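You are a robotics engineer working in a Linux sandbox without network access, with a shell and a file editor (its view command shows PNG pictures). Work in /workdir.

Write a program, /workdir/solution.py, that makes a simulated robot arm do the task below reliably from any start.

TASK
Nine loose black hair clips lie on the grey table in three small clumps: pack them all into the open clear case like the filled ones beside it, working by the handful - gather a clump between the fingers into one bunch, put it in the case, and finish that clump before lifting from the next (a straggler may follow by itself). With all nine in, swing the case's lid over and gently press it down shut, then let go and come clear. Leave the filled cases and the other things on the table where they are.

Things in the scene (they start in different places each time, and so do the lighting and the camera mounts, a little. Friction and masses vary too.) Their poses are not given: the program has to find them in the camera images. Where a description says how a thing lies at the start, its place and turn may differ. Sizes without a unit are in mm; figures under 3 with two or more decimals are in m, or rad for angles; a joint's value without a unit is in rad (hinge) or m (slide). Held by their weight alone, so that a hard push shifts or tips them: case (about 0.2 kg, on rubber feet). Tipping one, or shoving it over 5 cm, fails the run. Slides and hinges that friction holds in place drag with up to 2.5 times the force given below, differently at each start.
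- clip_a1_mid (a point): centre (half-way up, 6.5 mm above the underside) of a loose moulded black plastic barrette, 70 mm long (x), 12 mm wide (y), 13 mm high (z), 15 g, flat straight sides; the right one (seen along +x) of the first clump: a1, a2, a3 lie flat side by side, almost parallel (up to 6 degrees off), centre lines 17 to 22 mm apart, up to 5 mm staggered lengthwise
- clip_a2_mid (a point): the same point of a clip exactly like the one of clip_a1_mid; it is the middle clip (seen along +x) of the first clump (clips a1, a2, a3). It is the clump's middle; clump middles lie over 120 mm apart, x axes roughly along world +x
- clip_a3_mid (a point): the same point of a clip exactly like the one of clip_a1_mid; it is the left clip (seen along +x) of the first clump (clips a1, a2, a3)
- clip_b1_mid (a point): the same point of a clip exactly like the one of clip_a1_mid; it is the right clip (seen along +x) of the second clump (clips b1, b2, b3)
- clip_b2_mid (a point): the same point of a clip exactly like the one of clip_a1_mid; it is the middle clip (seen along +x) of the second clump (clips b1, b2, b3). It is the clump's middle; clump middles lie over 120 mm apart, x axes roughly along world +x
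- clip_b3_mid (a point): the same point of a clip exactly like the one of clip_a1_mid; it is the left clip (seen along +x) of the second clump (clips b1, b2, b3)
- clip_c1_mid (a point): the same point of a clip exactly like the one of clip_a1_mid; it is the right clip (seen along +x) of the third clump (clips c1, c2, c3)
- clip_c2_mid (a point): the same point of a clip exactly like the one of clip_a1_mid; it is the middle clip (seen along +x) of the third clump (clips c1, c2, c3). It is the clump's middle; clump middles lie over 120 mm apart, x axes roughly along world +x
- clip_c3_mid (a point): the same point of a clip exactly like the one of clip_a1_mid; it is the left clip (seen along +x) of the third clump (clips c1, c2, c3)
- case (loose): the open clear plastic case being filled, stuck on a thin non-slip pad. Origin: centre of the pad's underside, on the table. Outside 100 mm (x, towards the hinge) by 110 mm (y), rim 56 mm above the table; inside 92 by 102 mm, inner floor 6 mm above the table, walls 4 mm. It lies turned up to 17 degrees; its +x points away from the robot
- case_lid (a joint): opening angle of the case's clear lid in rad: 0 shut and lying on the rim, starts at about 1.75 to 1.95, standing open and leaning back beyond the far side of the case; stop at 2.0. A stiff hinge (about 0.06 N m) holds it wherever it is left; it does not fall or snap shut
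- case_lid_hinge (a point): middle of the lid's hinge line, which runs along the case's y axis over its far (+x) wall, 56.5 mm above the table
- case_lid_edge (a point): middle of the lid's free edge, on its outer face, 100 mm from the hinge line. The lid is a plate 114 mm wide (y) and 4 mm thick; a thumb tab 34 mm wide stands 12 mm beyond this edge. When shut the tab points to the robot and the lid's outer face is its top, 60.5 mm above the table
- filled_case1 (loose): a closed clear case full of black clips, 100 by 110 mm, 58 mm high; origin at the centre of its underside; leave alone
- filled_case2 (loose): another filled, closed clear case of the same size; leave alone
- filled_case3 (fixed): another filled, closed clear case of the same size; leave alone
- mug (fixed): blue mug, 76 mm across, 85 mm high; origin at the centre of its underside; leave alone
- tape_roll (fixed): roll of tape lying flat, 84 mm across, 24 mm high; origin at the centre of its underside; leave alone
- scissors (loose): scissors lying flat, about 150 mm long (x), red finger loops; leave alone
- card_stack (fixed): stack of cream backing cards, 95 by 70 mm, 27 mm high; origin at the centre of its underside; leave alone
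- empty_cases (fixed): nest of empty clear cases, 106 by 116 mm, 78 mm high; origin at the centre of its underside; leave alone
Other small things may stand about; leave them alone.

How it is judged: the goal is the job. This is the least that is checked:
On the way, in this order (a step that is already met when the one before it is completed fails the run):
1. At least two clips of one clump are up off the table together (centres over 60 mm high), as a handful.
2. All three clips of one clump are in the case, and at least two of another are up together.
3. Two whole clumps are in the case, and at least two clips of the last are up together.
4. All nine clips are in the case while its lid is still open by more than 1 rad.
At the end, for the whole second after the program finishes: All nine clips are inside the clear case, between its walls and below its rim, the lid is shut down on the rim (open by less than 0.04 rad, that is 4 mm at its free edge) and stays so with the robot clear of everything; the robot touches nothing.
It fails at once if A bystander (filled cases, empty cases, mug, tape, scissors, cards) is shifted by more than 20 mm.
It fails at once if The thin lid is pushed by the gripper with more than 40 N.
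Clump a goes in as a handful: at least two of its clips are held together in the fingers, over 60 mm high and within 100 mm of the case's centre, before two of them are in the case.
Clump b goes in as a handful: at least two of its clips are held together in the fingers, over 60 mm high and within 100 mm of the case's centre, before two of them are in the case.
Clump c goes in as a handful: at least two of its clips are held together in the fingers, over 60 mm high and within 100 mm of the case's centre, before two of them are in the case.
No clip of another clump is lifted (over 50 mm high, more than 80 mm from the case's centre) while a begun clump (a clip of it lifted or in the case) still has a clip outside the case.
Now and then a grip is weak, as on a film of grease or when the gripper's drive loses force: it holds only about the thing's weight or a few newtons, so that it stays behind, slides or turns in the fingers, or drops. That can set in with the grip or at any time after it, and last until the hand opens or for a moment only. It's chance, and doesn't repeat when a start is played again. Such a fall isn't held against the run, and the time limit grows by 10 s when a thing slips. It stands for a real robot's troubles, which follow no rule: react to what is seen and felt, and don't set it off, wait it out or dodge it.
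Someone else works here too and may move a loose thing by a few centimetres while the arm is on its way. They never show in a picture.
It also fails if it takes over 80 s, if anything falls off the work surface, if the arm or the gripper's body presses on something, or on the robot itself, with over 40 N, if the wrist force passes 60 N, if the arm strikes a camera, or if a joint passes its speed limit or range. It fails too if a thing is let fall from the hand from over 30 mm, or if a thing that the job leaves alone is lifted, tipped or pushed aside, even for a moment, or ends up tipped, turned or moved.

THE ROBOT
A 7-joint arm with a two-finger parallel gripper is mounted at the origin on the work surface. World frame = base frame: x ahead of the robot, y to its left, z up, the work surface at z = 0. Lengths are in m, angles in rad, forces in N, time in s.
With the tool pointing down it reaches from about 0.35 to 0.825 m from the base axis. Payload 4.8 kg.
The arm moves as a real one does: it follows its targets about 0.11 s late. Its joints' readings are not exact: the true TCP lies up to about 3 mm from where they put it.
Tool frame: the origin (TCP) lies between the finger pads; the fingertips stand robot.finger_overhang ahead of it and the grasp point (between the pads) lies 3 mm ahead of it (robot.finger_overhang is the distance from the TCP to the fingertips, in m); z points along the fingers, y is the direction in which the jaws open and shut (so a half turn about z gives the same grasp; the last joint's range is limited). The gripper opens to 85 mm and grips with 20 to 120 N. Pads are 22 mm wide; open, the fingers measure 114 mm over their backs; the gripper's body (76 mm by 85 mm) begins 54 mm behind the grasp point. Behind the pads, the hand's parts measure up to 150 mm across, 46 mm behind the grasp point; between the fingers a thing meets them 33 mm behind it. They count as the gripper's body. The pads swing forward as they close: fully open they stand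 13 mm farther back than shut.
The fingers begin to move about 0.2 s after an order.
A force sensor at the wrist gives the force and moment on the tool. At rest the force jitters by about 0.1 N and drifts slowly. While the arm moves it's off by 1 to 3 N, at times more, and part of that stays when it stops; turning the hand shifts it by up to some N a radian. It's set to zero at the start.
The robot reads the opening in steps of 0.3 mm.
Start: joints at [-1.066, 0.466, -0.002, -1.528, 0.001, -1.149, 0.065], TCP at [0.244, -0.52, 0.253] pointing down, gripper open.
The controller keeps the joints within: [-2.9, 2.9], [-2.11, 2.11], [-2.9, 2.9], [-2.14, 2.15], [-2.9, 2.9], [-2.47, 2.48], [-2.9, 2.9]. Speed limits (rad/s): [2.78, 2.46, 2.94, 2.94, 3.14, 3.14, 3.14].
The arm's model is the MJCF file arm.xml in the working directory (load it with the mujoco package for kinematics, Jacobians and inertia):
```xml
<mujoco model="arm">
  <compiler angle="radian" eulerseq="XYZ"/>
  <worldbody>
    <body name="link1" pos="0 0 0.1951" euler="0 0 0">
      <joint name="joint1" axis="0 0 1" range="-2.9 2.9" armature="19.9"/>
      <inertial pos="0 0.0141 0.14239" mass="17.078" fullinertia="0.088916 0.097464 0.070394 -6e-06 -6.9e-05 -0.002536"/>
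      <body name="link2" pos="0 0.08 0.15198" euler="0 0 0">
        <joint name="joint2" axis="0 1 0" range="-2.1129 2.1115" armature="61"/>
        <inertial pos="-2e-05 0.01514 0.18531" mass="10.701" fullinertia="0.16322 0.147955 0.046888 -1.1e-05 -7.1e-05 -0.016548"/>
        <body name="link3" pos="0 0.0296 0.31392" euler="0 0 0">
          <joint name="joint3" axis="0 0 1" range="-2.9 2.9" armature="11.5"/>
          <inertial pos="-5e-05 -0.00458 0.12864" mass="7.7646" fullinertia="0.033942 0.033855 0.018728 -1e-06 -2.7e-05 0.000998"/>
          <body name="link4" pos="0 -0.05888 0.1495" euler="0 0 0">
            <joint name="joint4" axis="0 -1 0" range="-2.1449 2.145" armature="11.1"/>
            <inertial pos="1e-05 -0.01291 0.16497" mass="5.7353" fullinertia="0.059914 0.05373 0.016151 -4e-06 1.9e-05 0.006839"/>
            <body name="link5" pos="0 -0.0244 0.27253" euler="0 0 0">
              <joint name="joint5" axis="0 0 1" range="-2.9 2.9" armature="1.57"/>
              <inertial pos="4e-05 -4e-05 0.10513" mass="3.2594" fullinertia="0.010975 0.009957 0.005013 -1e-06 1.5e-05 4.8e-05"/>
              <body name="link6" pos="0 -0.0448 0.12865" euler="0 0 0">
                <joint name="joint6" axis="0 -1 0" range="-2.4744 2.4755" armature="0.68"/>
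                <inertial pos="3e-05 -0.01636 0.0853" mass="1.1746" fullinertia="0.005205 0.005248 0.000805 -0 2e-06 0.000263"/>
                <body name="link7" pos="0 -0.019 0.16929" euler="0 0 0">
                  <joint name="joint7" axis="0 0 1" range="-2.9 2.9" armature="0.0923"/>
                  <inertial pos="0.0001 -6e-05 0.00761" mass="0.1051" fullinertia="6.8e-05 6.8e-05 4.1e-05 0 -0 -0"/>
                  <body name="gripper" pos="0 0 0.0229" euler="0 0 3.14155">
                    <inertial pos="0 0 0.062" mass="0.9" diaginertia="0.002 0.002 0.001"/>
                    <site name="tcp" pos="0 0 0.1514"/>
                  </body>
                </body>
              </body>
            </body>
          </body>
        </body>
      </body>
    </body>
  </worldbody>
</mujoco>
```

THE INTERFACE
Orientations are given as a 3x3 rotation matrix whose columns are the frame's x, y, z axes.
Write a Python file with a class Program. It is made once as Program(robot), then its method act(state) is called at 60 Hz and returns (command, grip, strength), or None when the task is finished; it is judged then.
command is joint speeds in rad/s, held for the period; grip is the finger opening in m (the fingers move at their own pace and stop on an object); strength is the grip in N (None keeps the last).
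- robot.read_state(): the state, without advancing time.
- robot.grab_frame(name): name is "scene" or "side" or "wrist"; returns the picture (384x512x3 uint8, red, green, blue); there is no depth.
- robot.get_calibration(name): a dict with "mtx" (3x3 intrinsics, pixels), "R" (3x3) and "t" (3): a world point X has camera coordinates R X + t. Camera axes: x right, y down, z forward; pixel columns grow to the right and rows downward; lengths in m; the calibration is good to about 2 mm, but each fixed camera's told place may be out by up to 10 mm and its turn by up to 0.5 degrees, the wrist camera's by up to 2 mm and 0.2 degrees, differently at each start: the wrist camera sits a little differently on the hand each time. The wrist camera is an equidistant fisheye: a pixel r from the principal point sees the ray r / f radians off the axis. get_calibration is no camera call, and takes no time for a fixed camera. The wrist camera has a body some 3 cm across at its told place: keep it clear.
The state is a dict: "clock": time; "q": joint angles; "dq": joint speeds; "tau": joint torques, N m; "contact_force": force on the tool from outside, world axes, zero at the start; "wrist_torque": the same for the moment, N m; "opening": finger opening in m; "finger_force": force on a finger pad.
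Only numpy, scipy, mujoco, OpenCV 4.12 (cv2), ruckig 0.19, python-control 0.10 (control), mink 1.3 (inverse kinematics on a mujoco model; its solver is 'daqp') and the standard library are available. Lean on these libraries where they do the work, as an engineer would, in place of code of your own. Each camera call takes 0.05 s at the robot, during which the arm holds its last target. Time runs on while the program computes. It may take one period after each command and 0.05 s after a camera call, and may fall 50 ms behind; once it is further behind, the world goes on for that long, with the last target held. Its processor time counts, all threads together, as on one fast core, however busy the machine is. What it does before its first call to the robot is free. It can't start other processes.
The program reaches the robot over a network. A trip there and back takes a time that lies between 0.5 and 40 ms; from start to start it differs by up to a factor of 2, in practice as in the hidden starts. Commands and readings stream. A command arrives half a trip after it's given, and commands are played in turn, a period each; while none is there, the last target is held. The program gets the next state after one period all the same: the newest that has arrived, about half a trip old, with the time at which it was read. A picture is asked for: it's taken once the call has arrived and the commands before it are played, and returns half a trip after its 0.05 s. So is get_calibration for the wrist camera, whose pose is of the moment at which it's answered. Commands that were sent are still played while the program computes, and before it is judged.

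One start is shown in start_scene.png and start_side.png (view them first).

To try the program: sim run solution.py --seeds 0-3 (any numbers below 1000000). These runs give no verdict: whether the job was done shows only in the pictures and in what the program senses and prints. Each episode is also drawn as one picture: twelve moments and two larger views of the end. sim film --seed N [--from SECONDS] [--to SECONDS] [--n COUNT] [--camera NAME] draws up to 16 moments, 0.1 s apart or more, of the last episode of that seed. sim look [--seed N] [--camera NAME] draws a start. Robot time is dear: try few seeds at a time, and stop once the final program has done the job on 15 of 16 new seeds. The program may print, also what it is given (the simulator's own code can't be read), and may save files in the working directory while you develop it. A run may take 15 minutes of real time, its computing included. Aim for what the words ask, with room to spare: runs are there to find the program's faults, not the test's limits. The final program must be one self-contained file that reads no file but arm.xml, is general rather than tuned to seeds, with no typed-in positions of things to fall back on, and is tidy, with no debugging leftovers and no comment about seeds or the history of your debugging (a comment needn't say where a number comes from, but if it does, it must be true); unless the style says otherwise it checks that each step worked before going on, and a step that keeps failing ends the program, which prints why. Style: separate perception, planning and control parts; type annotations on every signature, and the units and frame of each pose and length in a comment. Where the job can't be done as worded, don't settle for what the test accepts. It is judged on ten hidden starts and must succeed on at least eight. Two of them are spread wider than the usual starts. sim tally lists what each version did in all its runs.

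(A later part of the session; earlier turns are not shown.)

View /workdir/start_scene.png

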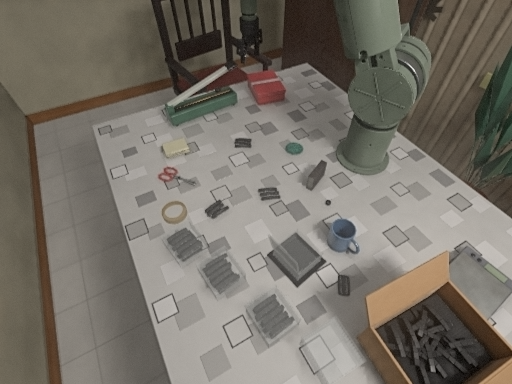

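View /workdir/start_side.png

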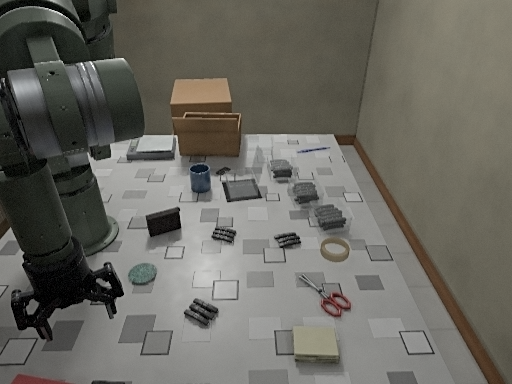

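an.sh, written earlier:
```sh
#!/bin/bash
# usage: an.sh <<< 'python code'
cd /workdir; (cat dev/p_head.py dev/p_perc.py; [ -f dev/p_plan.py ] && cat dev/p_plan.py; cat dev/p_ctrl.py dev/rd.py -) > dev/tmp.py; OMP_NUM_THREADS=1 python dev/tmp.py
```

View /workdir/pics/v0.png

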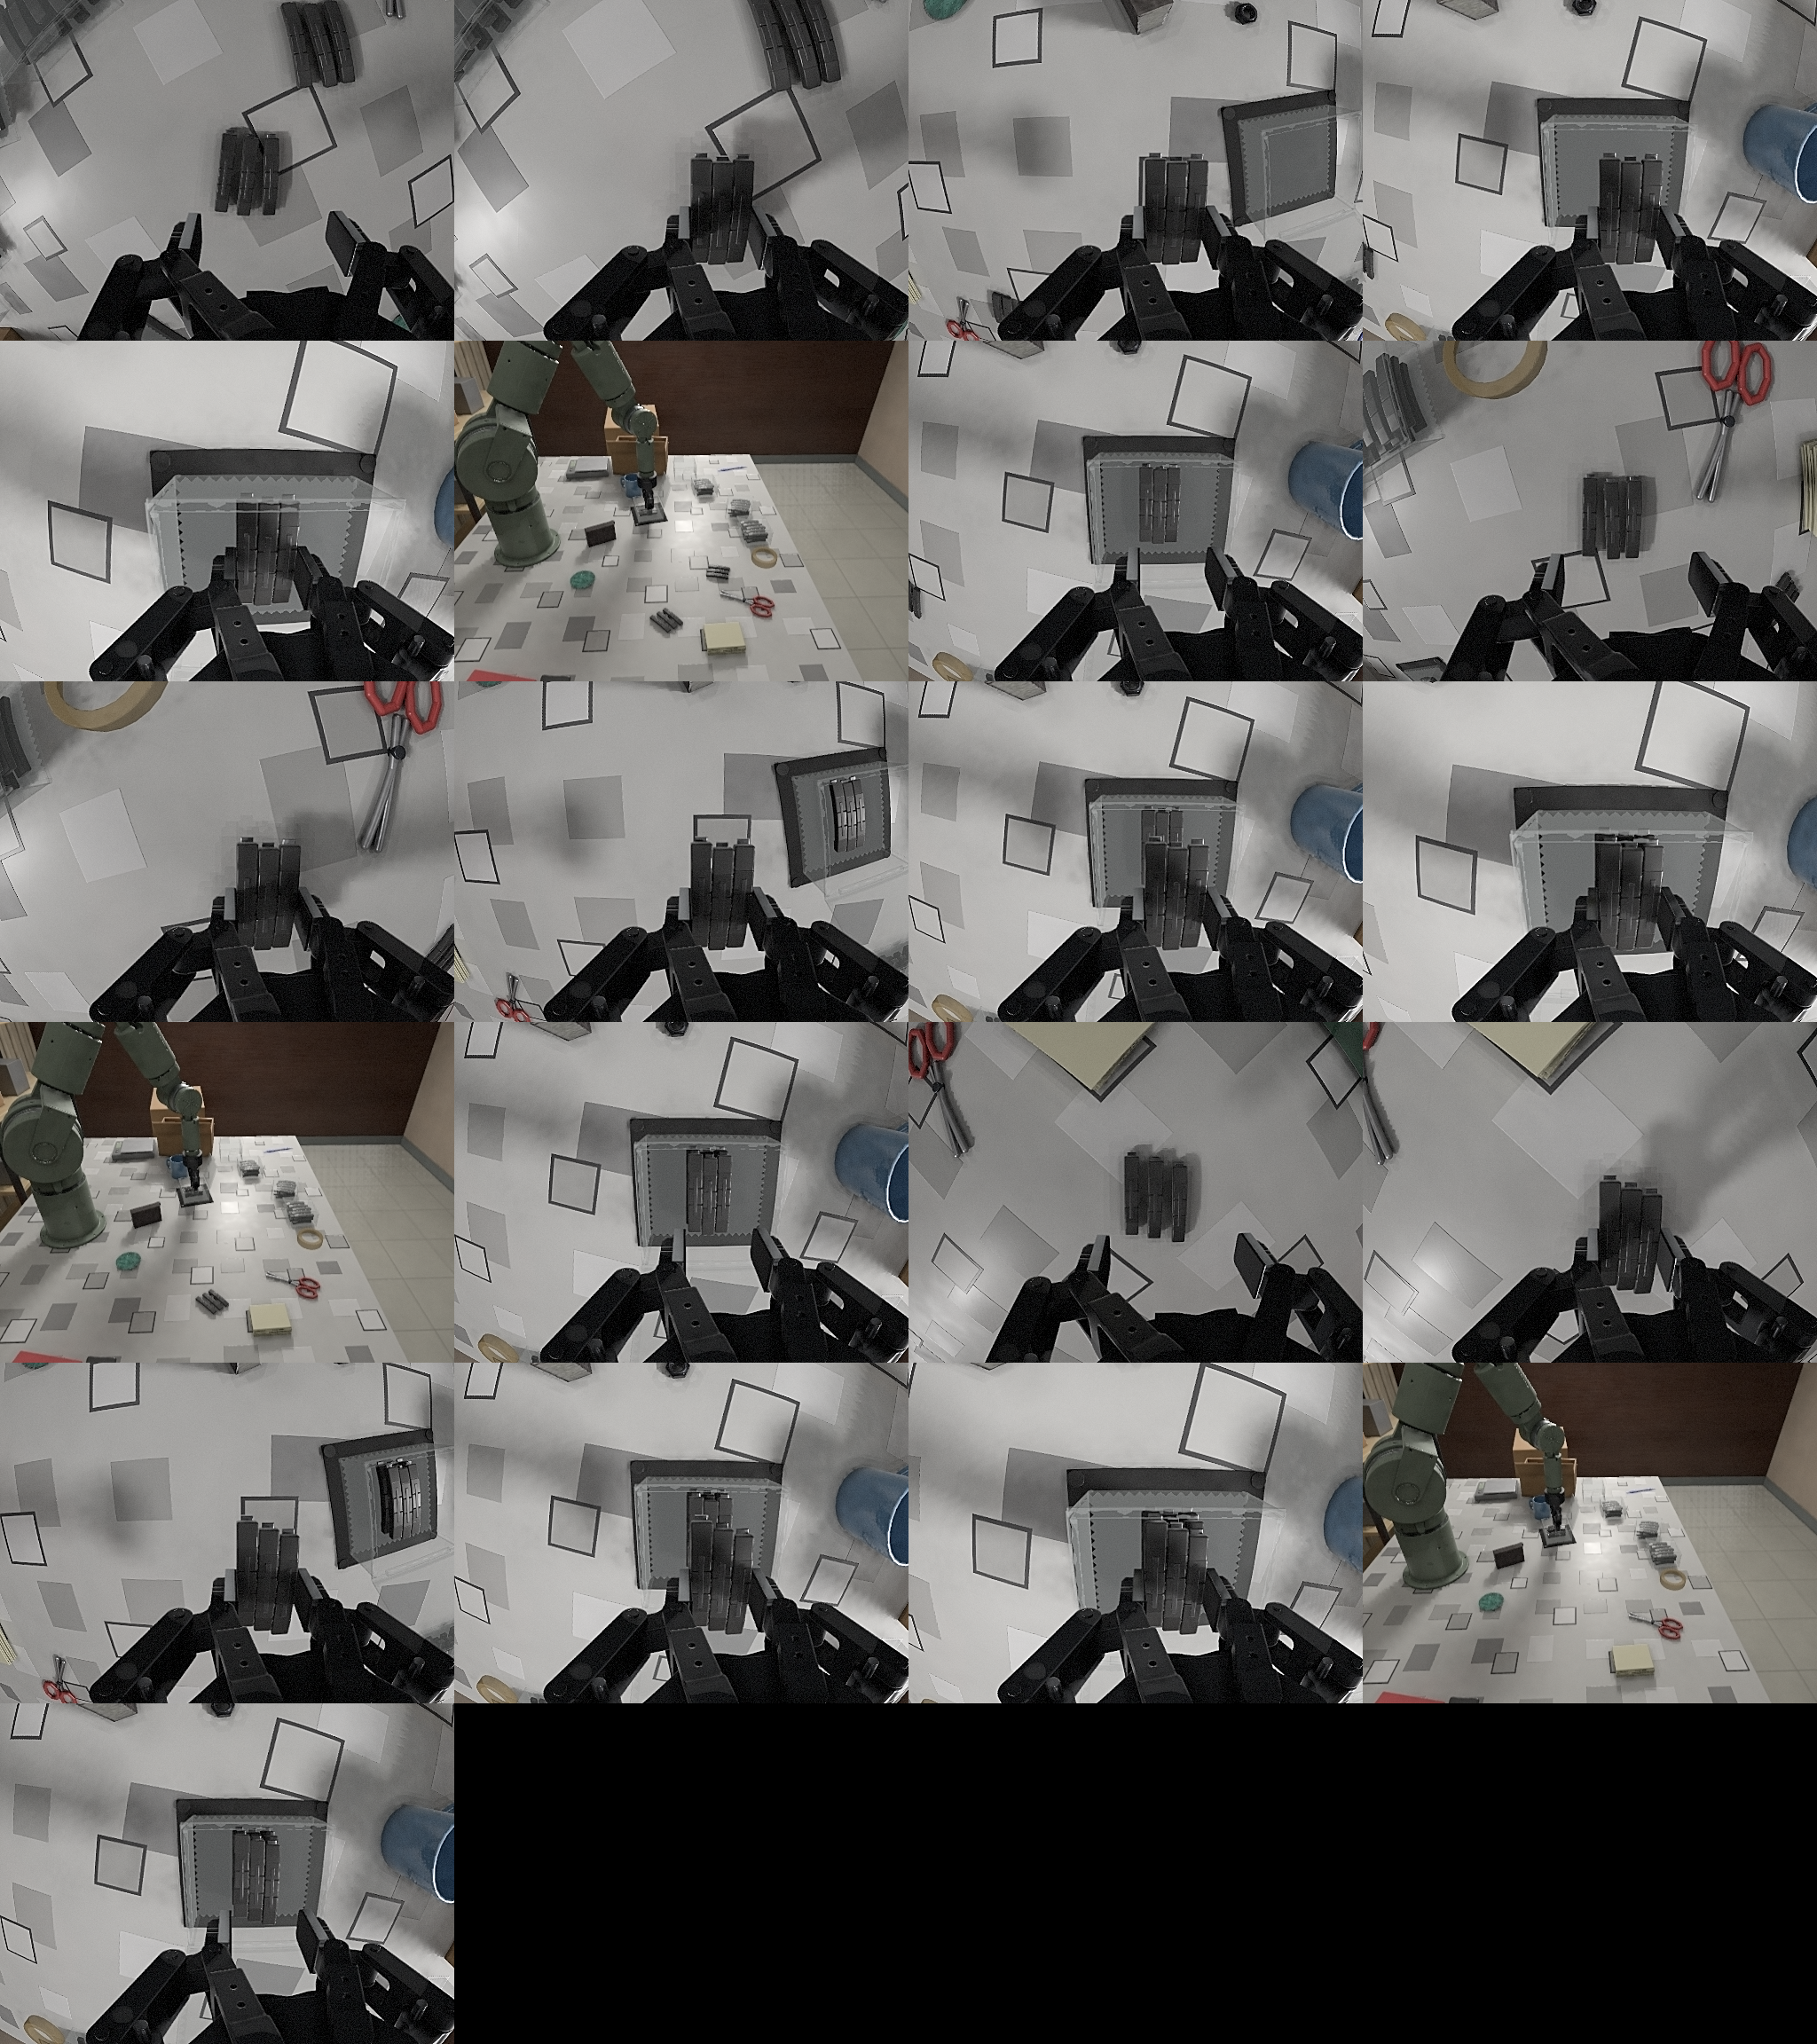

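```bash
cd /workdir && dev/an.sh <<'E'
S,T=load(); ims=[]
for i in [0,1,8,15]:
    v=mkview(S[i])
    for b in find_blobs(v,np.array([.56,-.15]),(.17,.3),None):
        K=FIT.fit(b,3)
        if len(b.points)<500 or len(ims)>=8: continue
        im=np.zeros((80,80),np.float32); d=b.darkness[:80,:80]; im[:d.shape[0],:d.shape[1]]=d
        im=cv2.cvtColor(cv2.resize((im*200).astype(np.uint8),None,fx=5,fy=5,interpolation=0),cv2.COLOR_GRAY2BGR)
        for k in K: cv2.polylines(im,[(((k.box((-.035,.035),(-.006,.006))-b.origin)/CLIP_CELL+.5)*5)[:,::-1].astype(np.int32)],True,(0,0,255))
        ims.append(im)
sheet(ims,4)
E
```

View /workdir/pics/v0.png

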